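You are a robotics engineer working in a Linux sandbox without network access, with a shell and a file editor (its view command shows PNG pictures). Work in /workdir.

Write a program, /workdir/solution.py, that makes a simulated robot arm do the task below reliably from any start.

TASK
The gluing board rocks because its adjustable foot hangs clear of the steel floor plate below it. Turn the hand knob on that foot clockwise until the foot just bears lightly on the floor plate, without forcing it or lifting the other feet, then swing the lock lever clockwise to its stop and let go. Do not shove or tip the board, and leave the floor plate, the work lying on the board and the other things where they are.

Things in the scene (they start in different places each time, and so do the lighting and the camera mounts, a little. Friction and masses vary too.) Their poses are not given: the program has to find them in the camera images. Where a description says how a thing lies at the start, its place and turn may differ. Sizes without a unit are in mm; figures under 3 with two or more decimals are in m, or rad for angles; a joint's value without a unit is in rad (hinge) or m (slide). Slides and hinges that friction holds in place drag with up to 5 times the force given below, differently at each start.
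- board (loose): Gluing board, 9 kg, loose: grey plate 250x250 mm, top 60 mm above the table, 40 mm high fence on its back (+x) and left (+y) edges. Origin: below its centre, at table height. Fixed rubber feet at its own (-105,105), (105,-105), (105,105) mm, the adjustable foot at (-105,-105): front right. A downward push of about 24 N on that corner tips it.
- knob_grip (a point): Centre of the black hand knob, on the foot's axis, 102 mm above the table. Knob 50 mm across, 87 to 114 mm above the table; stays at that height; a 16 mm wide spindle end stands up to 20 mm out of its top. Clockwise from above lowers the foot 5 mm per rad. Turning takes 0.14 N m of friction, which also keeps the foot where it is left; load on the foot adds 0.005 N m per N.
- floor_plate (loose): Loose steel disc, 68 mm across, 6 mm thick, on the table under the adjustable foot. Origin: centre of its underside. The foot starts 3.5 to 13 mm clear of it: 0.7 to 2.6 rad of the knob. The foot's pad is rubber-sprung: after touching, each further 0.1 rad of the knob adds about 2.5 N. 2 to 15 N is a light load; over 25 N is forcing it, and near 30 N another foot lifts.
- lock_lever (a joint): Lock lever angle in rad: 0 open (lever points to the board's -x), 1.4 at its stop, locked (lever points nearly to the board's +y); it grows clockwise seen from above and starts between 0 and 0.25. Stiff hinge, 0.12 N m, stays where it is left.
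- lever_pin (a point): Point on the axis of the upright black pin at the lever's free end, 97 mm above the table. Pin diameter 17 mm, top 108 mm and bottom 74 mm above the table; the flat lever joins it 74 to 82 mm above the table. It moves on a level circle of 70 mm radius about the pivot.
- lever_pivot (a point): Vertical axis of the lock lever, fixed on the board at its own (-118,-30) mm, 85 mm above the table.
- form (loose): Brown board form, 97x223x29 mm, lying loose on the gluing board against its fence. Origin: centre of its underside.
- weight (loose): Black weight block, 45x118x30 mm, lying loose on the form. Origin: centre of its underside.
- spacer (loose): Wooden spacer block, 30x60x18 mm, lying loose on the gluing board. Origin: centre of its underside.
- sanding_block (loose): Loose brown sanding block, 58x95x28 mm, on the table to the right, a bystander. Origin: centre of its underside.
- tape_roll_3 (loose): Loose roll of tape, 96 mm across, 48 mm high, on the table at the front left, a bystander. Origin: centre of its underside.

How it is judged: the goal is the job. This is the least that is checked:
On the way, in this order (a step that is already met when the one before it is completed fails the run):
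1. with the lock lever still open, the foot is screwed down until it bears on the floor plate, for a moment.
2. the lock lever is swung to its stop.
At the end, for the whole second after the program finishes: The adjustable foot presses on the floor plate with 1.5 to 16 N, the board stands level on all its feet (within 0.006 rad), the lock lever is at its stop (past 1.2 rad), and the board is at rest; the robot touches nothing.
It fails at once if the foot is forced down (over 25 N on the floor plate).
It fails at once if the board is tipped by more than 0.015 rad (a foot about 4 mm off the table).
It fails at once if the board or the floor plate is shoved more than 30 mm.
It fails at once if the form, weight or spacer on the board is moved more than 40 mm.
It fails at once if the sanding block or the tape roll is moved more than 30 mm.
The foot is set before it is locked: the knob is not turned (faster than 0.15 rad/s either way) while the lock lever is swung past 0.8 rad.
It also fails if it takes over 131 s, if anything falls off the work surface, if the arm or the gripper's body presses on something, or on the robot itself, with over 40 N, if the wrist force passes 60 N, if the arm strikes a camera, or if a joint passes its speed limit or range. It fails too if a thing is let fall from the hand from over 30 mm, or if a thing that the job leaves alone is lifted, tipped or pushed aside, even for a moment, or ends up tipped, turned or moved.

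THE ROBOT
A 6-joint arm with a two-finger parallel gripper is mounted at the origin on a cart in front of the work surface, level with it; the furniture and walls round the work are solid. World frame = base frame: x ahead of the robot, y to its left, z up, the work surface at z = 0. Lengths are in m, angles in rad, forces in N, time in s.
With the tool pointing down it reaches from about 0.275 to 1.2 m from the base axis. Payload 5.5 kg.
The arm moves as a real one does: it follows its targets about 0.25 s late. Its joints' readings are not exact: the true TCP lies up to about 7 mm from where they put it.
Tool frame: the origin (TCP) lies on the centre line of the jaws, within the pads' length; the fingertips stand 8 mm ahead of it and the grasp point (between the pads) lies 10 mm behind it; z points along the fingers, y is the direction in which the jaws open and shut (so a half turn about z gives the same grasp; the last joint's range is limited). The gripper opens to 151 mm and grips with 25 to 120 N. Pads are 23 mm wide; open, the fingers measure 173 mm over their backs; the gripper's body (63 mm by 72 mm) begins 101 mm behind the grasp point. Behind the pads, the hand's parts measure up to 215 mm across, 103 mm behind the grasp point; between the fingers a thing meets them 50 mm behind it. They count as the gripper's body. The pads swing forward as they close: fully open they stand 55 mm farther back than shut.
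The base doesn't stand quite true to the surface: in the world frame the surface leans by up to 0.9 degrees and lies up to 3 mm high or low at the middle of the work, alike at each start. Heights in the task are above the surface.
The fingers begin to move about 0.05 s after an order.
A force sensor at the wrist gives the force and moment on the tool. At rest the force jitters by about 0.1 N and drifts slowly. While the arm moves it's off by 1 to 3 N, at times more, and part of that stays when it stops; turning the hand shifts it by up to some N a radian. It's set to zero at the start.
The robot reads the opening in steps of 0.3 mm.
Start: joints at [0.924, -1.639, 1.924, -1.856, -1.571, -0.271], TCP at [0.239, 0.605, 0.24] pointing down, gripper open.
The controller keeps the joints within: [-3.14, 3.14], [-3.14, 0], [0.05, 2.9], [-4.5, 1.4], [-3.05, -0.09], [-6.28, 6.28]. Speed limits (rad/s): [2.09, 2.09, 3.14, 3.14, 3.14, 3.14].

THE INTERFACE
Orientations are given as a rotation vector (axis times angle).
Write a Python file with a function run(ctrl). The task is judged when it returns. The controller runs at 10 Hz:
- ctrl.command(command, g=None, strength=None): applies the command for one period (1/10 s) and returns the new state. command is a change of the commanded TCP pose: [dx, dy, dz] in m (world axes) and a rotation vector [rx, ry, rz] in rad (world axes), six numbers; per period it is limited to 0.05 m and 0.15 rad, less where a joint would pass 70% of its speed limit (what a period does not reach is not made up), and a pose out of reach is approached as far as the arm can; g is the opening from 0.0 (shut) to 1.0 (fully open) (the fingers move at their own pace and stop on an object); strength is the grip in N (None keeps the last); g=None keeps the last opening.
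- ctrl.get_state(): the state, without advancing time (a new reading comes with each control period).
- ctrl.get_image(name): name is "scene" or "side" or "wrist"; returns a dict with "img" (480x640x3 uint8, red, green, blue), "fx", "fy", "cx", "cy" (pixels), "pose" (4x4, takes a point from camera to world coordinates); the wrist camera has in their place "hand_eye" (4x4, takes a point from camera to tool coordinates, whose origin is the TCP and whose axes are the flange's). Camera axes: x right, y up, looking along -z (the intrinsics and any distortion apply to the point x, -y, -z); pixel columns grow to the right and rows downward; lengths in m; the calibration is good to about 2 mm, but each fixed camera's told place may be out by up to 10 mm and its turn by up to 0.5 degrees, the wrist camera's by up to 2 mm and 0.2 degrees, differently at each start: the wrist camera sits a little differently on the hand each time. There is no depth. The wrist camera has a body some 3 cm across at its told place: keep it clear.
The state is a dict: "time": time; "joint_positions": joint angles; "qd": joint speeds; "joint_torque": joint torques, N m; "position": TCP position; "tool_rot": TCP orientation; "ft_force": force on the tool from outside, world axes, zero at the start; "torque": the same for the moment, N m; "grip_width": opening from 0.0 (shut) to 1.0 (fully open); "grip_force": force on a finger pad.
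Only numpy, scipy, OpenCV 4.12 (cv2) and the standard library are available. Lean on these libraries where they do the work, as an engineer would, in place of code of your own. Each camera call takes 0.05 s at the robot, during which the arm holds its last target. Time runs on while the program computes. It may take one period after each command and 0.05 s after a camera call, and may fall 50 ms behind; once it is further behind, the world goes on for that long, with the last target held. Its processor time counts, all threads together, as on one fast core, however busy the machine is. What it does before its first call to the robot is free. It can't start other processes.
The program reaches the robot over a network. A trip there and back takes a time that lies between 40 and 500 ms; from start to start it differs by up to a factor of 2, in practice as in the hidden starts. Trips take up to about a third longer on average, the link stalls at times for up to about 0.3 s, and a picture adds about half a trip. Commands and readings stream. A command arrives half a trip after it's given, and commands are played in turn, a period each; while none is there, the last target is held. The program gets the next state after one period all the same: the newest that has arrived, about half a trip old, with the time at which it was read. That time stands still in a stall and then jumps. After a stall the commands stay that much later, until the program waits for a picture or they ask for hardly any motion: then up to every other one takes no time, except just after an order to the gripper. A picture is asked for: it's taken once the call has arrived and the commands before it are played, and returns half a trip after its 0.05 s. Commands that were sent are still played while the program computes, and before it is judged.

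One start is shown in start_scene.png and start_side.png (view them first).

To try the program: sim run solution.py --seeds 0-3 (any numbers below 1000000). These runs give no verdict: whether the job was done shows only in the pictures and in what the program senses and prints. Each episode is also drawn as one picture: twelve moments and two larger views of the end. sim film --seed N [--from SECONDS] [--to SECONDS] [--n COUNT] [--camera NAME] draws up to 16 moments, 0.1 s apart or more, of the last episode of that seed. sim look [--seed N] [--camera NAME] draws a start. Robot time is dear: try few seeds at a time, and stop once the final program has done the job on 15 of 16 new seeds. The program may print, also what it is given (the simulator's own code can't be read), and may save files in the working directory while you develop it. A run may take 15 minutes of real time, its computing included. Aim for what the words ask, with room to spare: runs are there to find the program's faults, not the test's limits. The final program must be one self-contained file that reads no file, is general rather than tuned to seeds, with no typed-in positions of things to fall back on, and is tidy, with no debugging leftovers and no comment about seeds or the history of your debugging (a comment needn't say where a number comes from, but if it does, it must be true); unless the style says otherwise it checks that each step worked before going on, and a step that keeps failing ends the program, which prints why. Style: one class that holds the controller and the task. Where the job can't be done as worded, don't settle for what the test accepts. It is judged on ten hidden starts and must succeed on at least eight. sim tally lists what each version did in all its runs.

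View /workdir/start_scene.png

View /workdir/start_side.png

```bash
cd /workdir; ls -la; sim --help; nproc; python3 -c "import cv2,scipy;print(cv2.__version__,scipy.__version__)"
```

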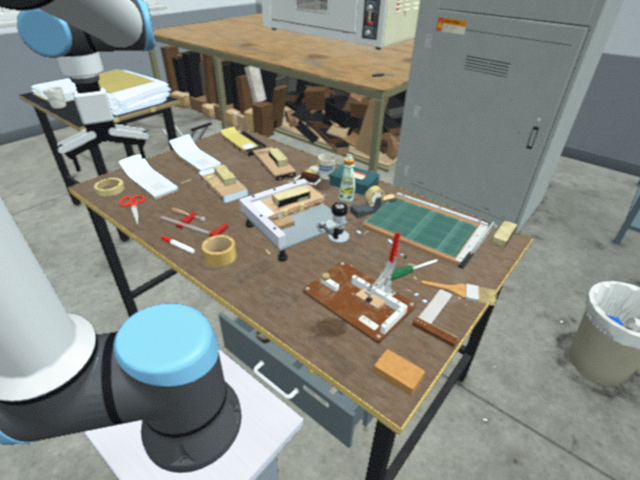

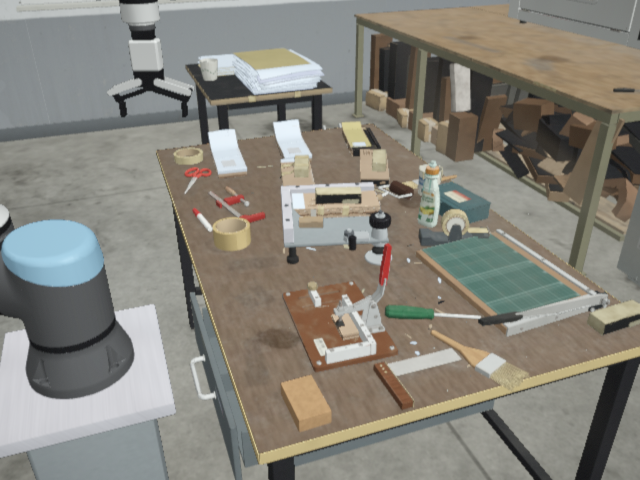

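```text
total 900
drwxr-xr-x  3 agent agent   4096 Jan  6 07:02 .
drwxr-xr-x 23 root  root    4096 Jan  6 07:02 ..
drwxr-xr-x  2 agent agent   4096 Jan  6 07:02 pics
-rw-r--r--  1 agent agent 520605 Jan  1  1970 start_scene.png
-rw-r--r--  1 agent agent 381062 Jan  1  1970 start_side.png
usage: sim [-h] {run,look,film,tally} ...

positional arguments:
  {run,look,film,tally}

options:
  -h, --help            show this help message and exit
4
4.12.0 1.16.1
```

```bash
cd /workdir; for c in run look film tally; do sim $c --help; done; sim look --seed 1; sim look --seed 2 --camera side; sim look --seed 2 --camera wrist; ls pics
```

```text
usage: sim run [-h] [--seeds SEEDS] [--film] program

positional arguments:
  program

options:
  -h, --help     show this help message and exit
  --seeds SEEDS
  --film
usage: sim look [-h] [--seed SEED] [--camera CAMERA]

options:
  -h, --help       show this help message and exit
  --seed SEED
  --camera CAMERA
usage: sim film [-h] [--seed SEED] [--from START] [--to STOP] [--n N]
                [--camera CAMERA]

options:
  -h, --help       show this help message and exit
  --seed SEED
  --from START
  --to STOP
  --n N
  --camera CAMERA
usage: sim tally [-h] [program]

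positional arguments:
  program

options:
  -h, --help  show this help message and exit
picture: /workdir/pics/look_1.png
picture: /workdir/pics/look_2.png
picture: /workdir/pics/look_3.png
look_1.png
look_2.png
look_3.png
```

View /workdir/pics/look_1.png

View /workdir/pics/look_2.png

View /workdir/pics/look_3.png

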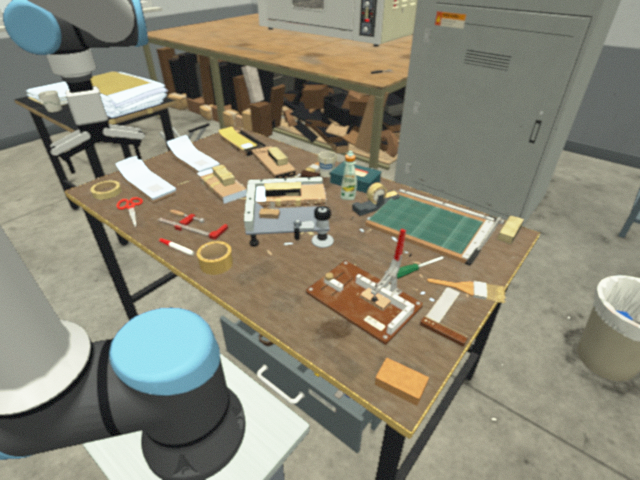

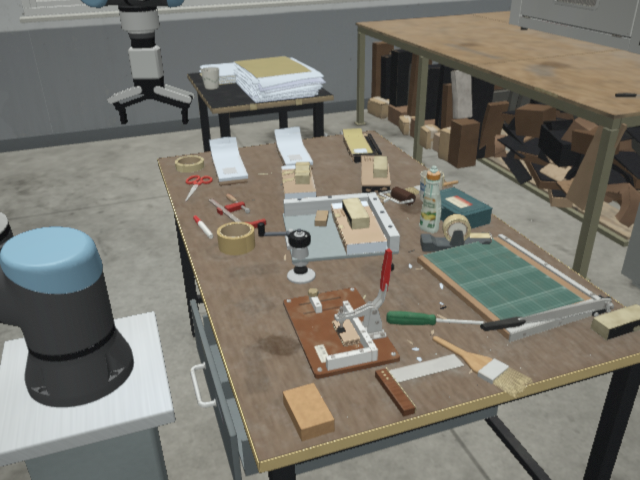

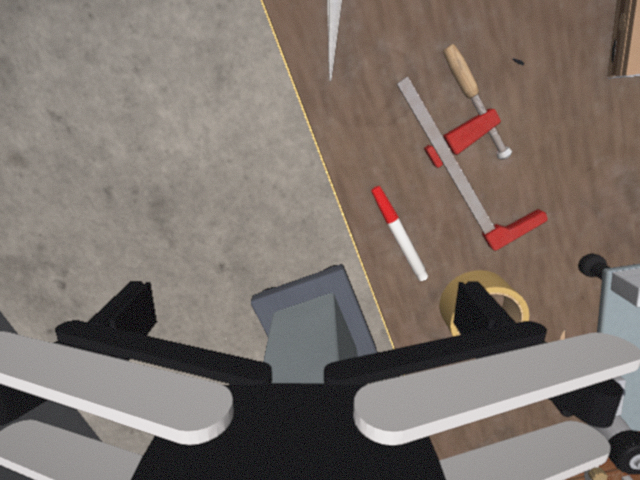

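```bash
cd /workdir; for s in 3 4 5 6 7 8 9 10 11 12 13 14; do sim look --seed $s --camera side; done >/dev/null; python3 -c "
import cv2,numpy as np
ims=[cv2.resize(cv2.imread(f'pics/look_{i}.png')[140:320,210:450],None,fx=2,fy=2,interpolation=cv2.INTER_CUBIC) for i in range(4,16)]
cv2.imwrite('m.png',np.vstack([np.hstack(ims[i:i+4]) for i in (0,4,8)]))"
cat > ex0.py <<'E'
import numpy as np
def run(ctrl):
    np.set_printoptions(precision=4,suppress=True)
    print(ctrl.get_state())
    for n in ("scene","side","wrist"):
        d=ctrl.get_image(n); print(n,{k:v for k,v in d.items() if k!='img'}, ctrl.get_state()['time'])
E
sim run ex0.py --seeds 0
```

View /workdir/m.png

```text
seed 0: ran (3.16 s)
  peaks (forces smoothed over 0.04 s; joint_speed as a share of its limit): {'wrist_N': 0.03, 'joint_speed': 0.0}
  printed:
    {'time': 0.0, 'joint_positions': array([ 0.924 , -1.6387,  1.9242, -1.8563, -1.5708, -0.271 ]), 'qd': array([ 0.0006, -0.0004, -0.0002, -0.0014,  0.0001, -0.0001]), 'joint_torque': array([  0.2058, -41.2525, -46.9409,  -4.5081,  -0.0104,   0.0099]), 'position': array([0.2386, 0.6046, 0.24  ]), 'tool_rot': array([ 2.5973,  1.7674, -0.    ]), 'ft_force': array([0., 0., 0.]), 'torque': array([-0.    , -0.0005,  0.0003]), 'grip_force': 0.0, 'grip_width': 0.9990716180371354}
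    scene {'fx': 403.60834098396526, 'fy': 403.60834098396526, 'cx': 316.23724075730865, 'cy': 240.51932443177384, 'pose': array([[ 0.6249,  0.4849, -0.6118, -0.1766],
           [-0.78  ,  0.3545, -0.5157, -0.4597],
           [-0.0331,  0.7995,  0.5998,  0.7474],
           [ 0.    ,  0.    ,  0.    ,  1.    ]])} 0.4167
    side {'fx': 595.860158653409, 'fy': 595.860158653409, 'cx': 318.5081138898701, 'cy': 245.00666030852253, 'pose': array([[ 0.9388,  0.1822, -0.2923,  0.1208],
           [-0.3436,  0.438 , -0.8307, -0.9739],
           [-0.0233,  0.8803,  0.4738,  0.7072],
           [ 0.    ,  0.    ,  0.    ,  1.    ]])} 1.05
    wrist {'fx': 379.28781914730524, 'fy': 379.28781914730524, 'cx': 316.21848621969514, 'cy': 240.16899020741067, 'hand_eye': array([[ 0.0003,  0.9414,  0.3373,  0.0918],
           [ 1.    , -0.0005,  0.0006,  0.0058],
           [ 0.0007,  0.3373, -0.9414, -0.2155],
           [ 0.    ,  0.    ,  0.    ,  1.    ]])} 1.6833
1 run
```

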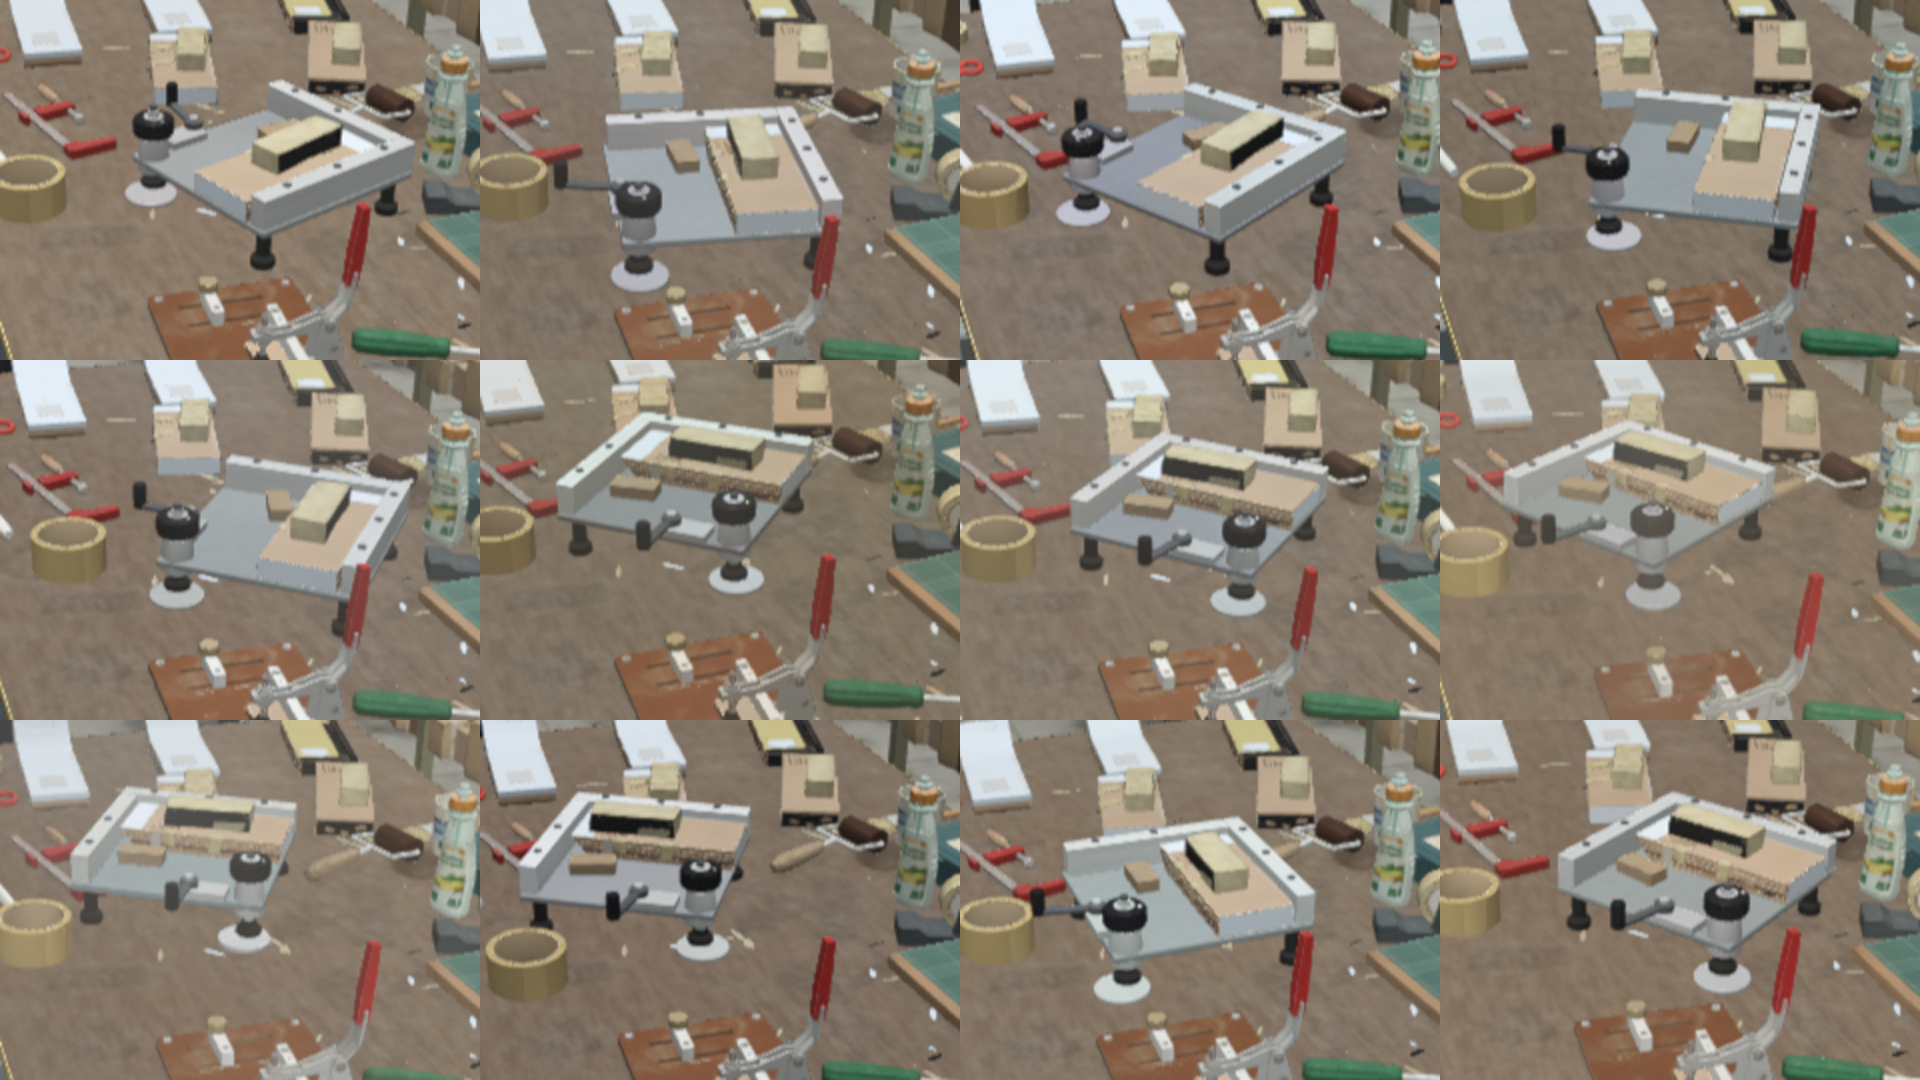

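```bash
cd /workdir; python3 -c "
import numpy as np
P=np.array([[ 0.9388,  0.1822, -0.2923,  0.1208],[-0.3436,  0.438 , -0.8307, -0.9739],[-0.0233,  0.8803,  0.4738,  0.7072]])
for u,v,z in [(379,218,.11),(286,201,.11),(289,238,.11),(336,213,.11),(430,165,.17),(386,245,.2),(232,225,.048)]:
  d=P[:,:3]@[(u-318.5)/595.9,-(v-245)/595.9,-1];print(P[:,3]+d*(z-P[2,3])/d[2])
"
mkdir -p d; cat > ex1.py <<'E'
import numpy as np,pickle,time
from scipy.spatial.transform import Rotation as R
def run(ctrl):
    s=ctrl.get_state(); p=s['position'].copy(); r=R.from_rotvec(s['tool_rot'])
    out=[]
    def shot(n):
        d=ctrl.get_image(n); d['state']=ctrl.get_state(); d['name']=n; out.append(d)
    def go(q,yaw,g=None):
        nonlocal p,r
        t=R.from_euler('z',yaw)*R.from_euler('x',np.pi)
        dp=np.array(q)-p; dr=(t*r.inv()).as_rotvec()
        n=int(max(np.linalg.norm(dp)/.02,np.linalg.norm(dr)/.08,1))+1
        for i in range(n): ctrl.command(np.r_[dp/n,dr/n],g=g)
        p=np.array(q);r=t
        for i in range(10): s=ctrl.command(np.zeros(6))
        print(s['time'],s['position']-p,s['joint_positions'].round(2),s['ft_force'].round(2),s['torque'].round(3))
    shot('scene');shot('side')
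    go([.42,0.05,.28],0.); shot('wrist')
    go([.48,0.0,.2],0.); shot('wrist')
    pickle.dump(out,open('d/ex1_%d.pkl'%int(out[0]['fx']*1000),'wb'))
E
sim run ex1.py --seeds 0-3; ls d
```

```text
[0.66268424 0.14261512 0.11      ]
[0.49382379 0.31827428 0.11      ]
[0.44111775 0.12780616 0.11      ]
[0.58162406 0.20611044 0.11      ]
[0.85564506 0.25756943 0.17      ]
[ 0.54517948 -0.13100072  0.2       ]
[0.36323478 0.36473295 0.048     ]
seed 0: ran (9.6 s)
  peaks (forces smoothed over 0.04 s; joint_speed as a share of its limit): {'wrist_N': 1.21, 'joint_speed': 0.23}
  printed:
    5.0917 [-2.65194366e-04  1.08256565e-03 -6.60052291e-05] [-0.3  -2.09  2.16 -1.64 -1.57 -0.31] [ 0.08 -0.28 -0.53] [-0.05  -0.02  -0.007]
    7.3417 [-0.00076258  0.0006666   0.00098707] [-0.37 -1.94  2.22 -1.85 -1.57 -0.37] [ 0.8  -0.63 -0.31] [-0.046 -0.036 -0.   ]
seed 1: ran (9.74 s)
  peaks (forces smoothed over 0.04 s; joint_speed as a share of its limit): {'wrist_N': 1.24, 'joint_speed': 0.23}
  printed:
    5.1667 [-0.00048647  0.00186736 -0.00014087] [-0.3  -2.09  2.16 -1.64 -1.57 -0.31] [-0.27  0.28  0.48] [-0.058 -0.028  0.008]
    7.55 [-0.00041489  0.00033952  0.00051049] [-0.37 -1.94  2.22 -1.86 -1.57 -0.37] [-0.76  0.04  0.11] [-0.03  -0.014  0.007]
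seed 2: ran (9.49 s)
  peaks (forces smoothed over 0.04 s; joint_speed as a share of its limit): {'wrist_N': 1.24, 'joint_speed': 0.23}
  printed:
    5.0667 [-2.27779809e-04  9.36862080e-04 -8.16420764e-05] [-0.3  -2.09  2.16 -1.64 -1.57 -0.31] [-0.15 -0.26 -0.35] [-0.036 -0.011  0.004]
    7.3667 [-0.00045821  0.00037677  0.0005899 ] [-0.37 -1.94  2.22 -1.86 -1.57 -0.37] [-0.64  0.12  0.11] [-0.039 -0.018 -0.009]
seed 3: ran (10.3 s)
  peaks (forces smoothed over 0.04 s; joint_speed as a share of its limit): {'wrist_N': 1.24, 'joint_speed': 0.23}
  printed:
    5.2833 [-0.00146846  0.00572481 -0.0004094 ] [-0.29 -2.09  2.16 -1.64 -1.57 -0.3 ] [ 0.05 -0.82 -1.25] [-0.114 -0.025  0.001]
    7.7333 [-0.00203875  0.00175122  0.00271791] [-0.37 -1.94  2.22 -1.85 -1.57 -0.37] [ 0.28 -0.75 -0.35] [-0.059 -0.037  0.004]
seed 0 drawn, picture: /workdir/pics/film_5_0.png
seed 1 drawn, picture: /workdir/pics/film_5_1.png
seed 2 drawn, picture: /workdir/pics/film_5_2.png
seed 3 drawn, picture: /workdir/pics/film_5_3.png
4 run
ex1_403608.pkl
```

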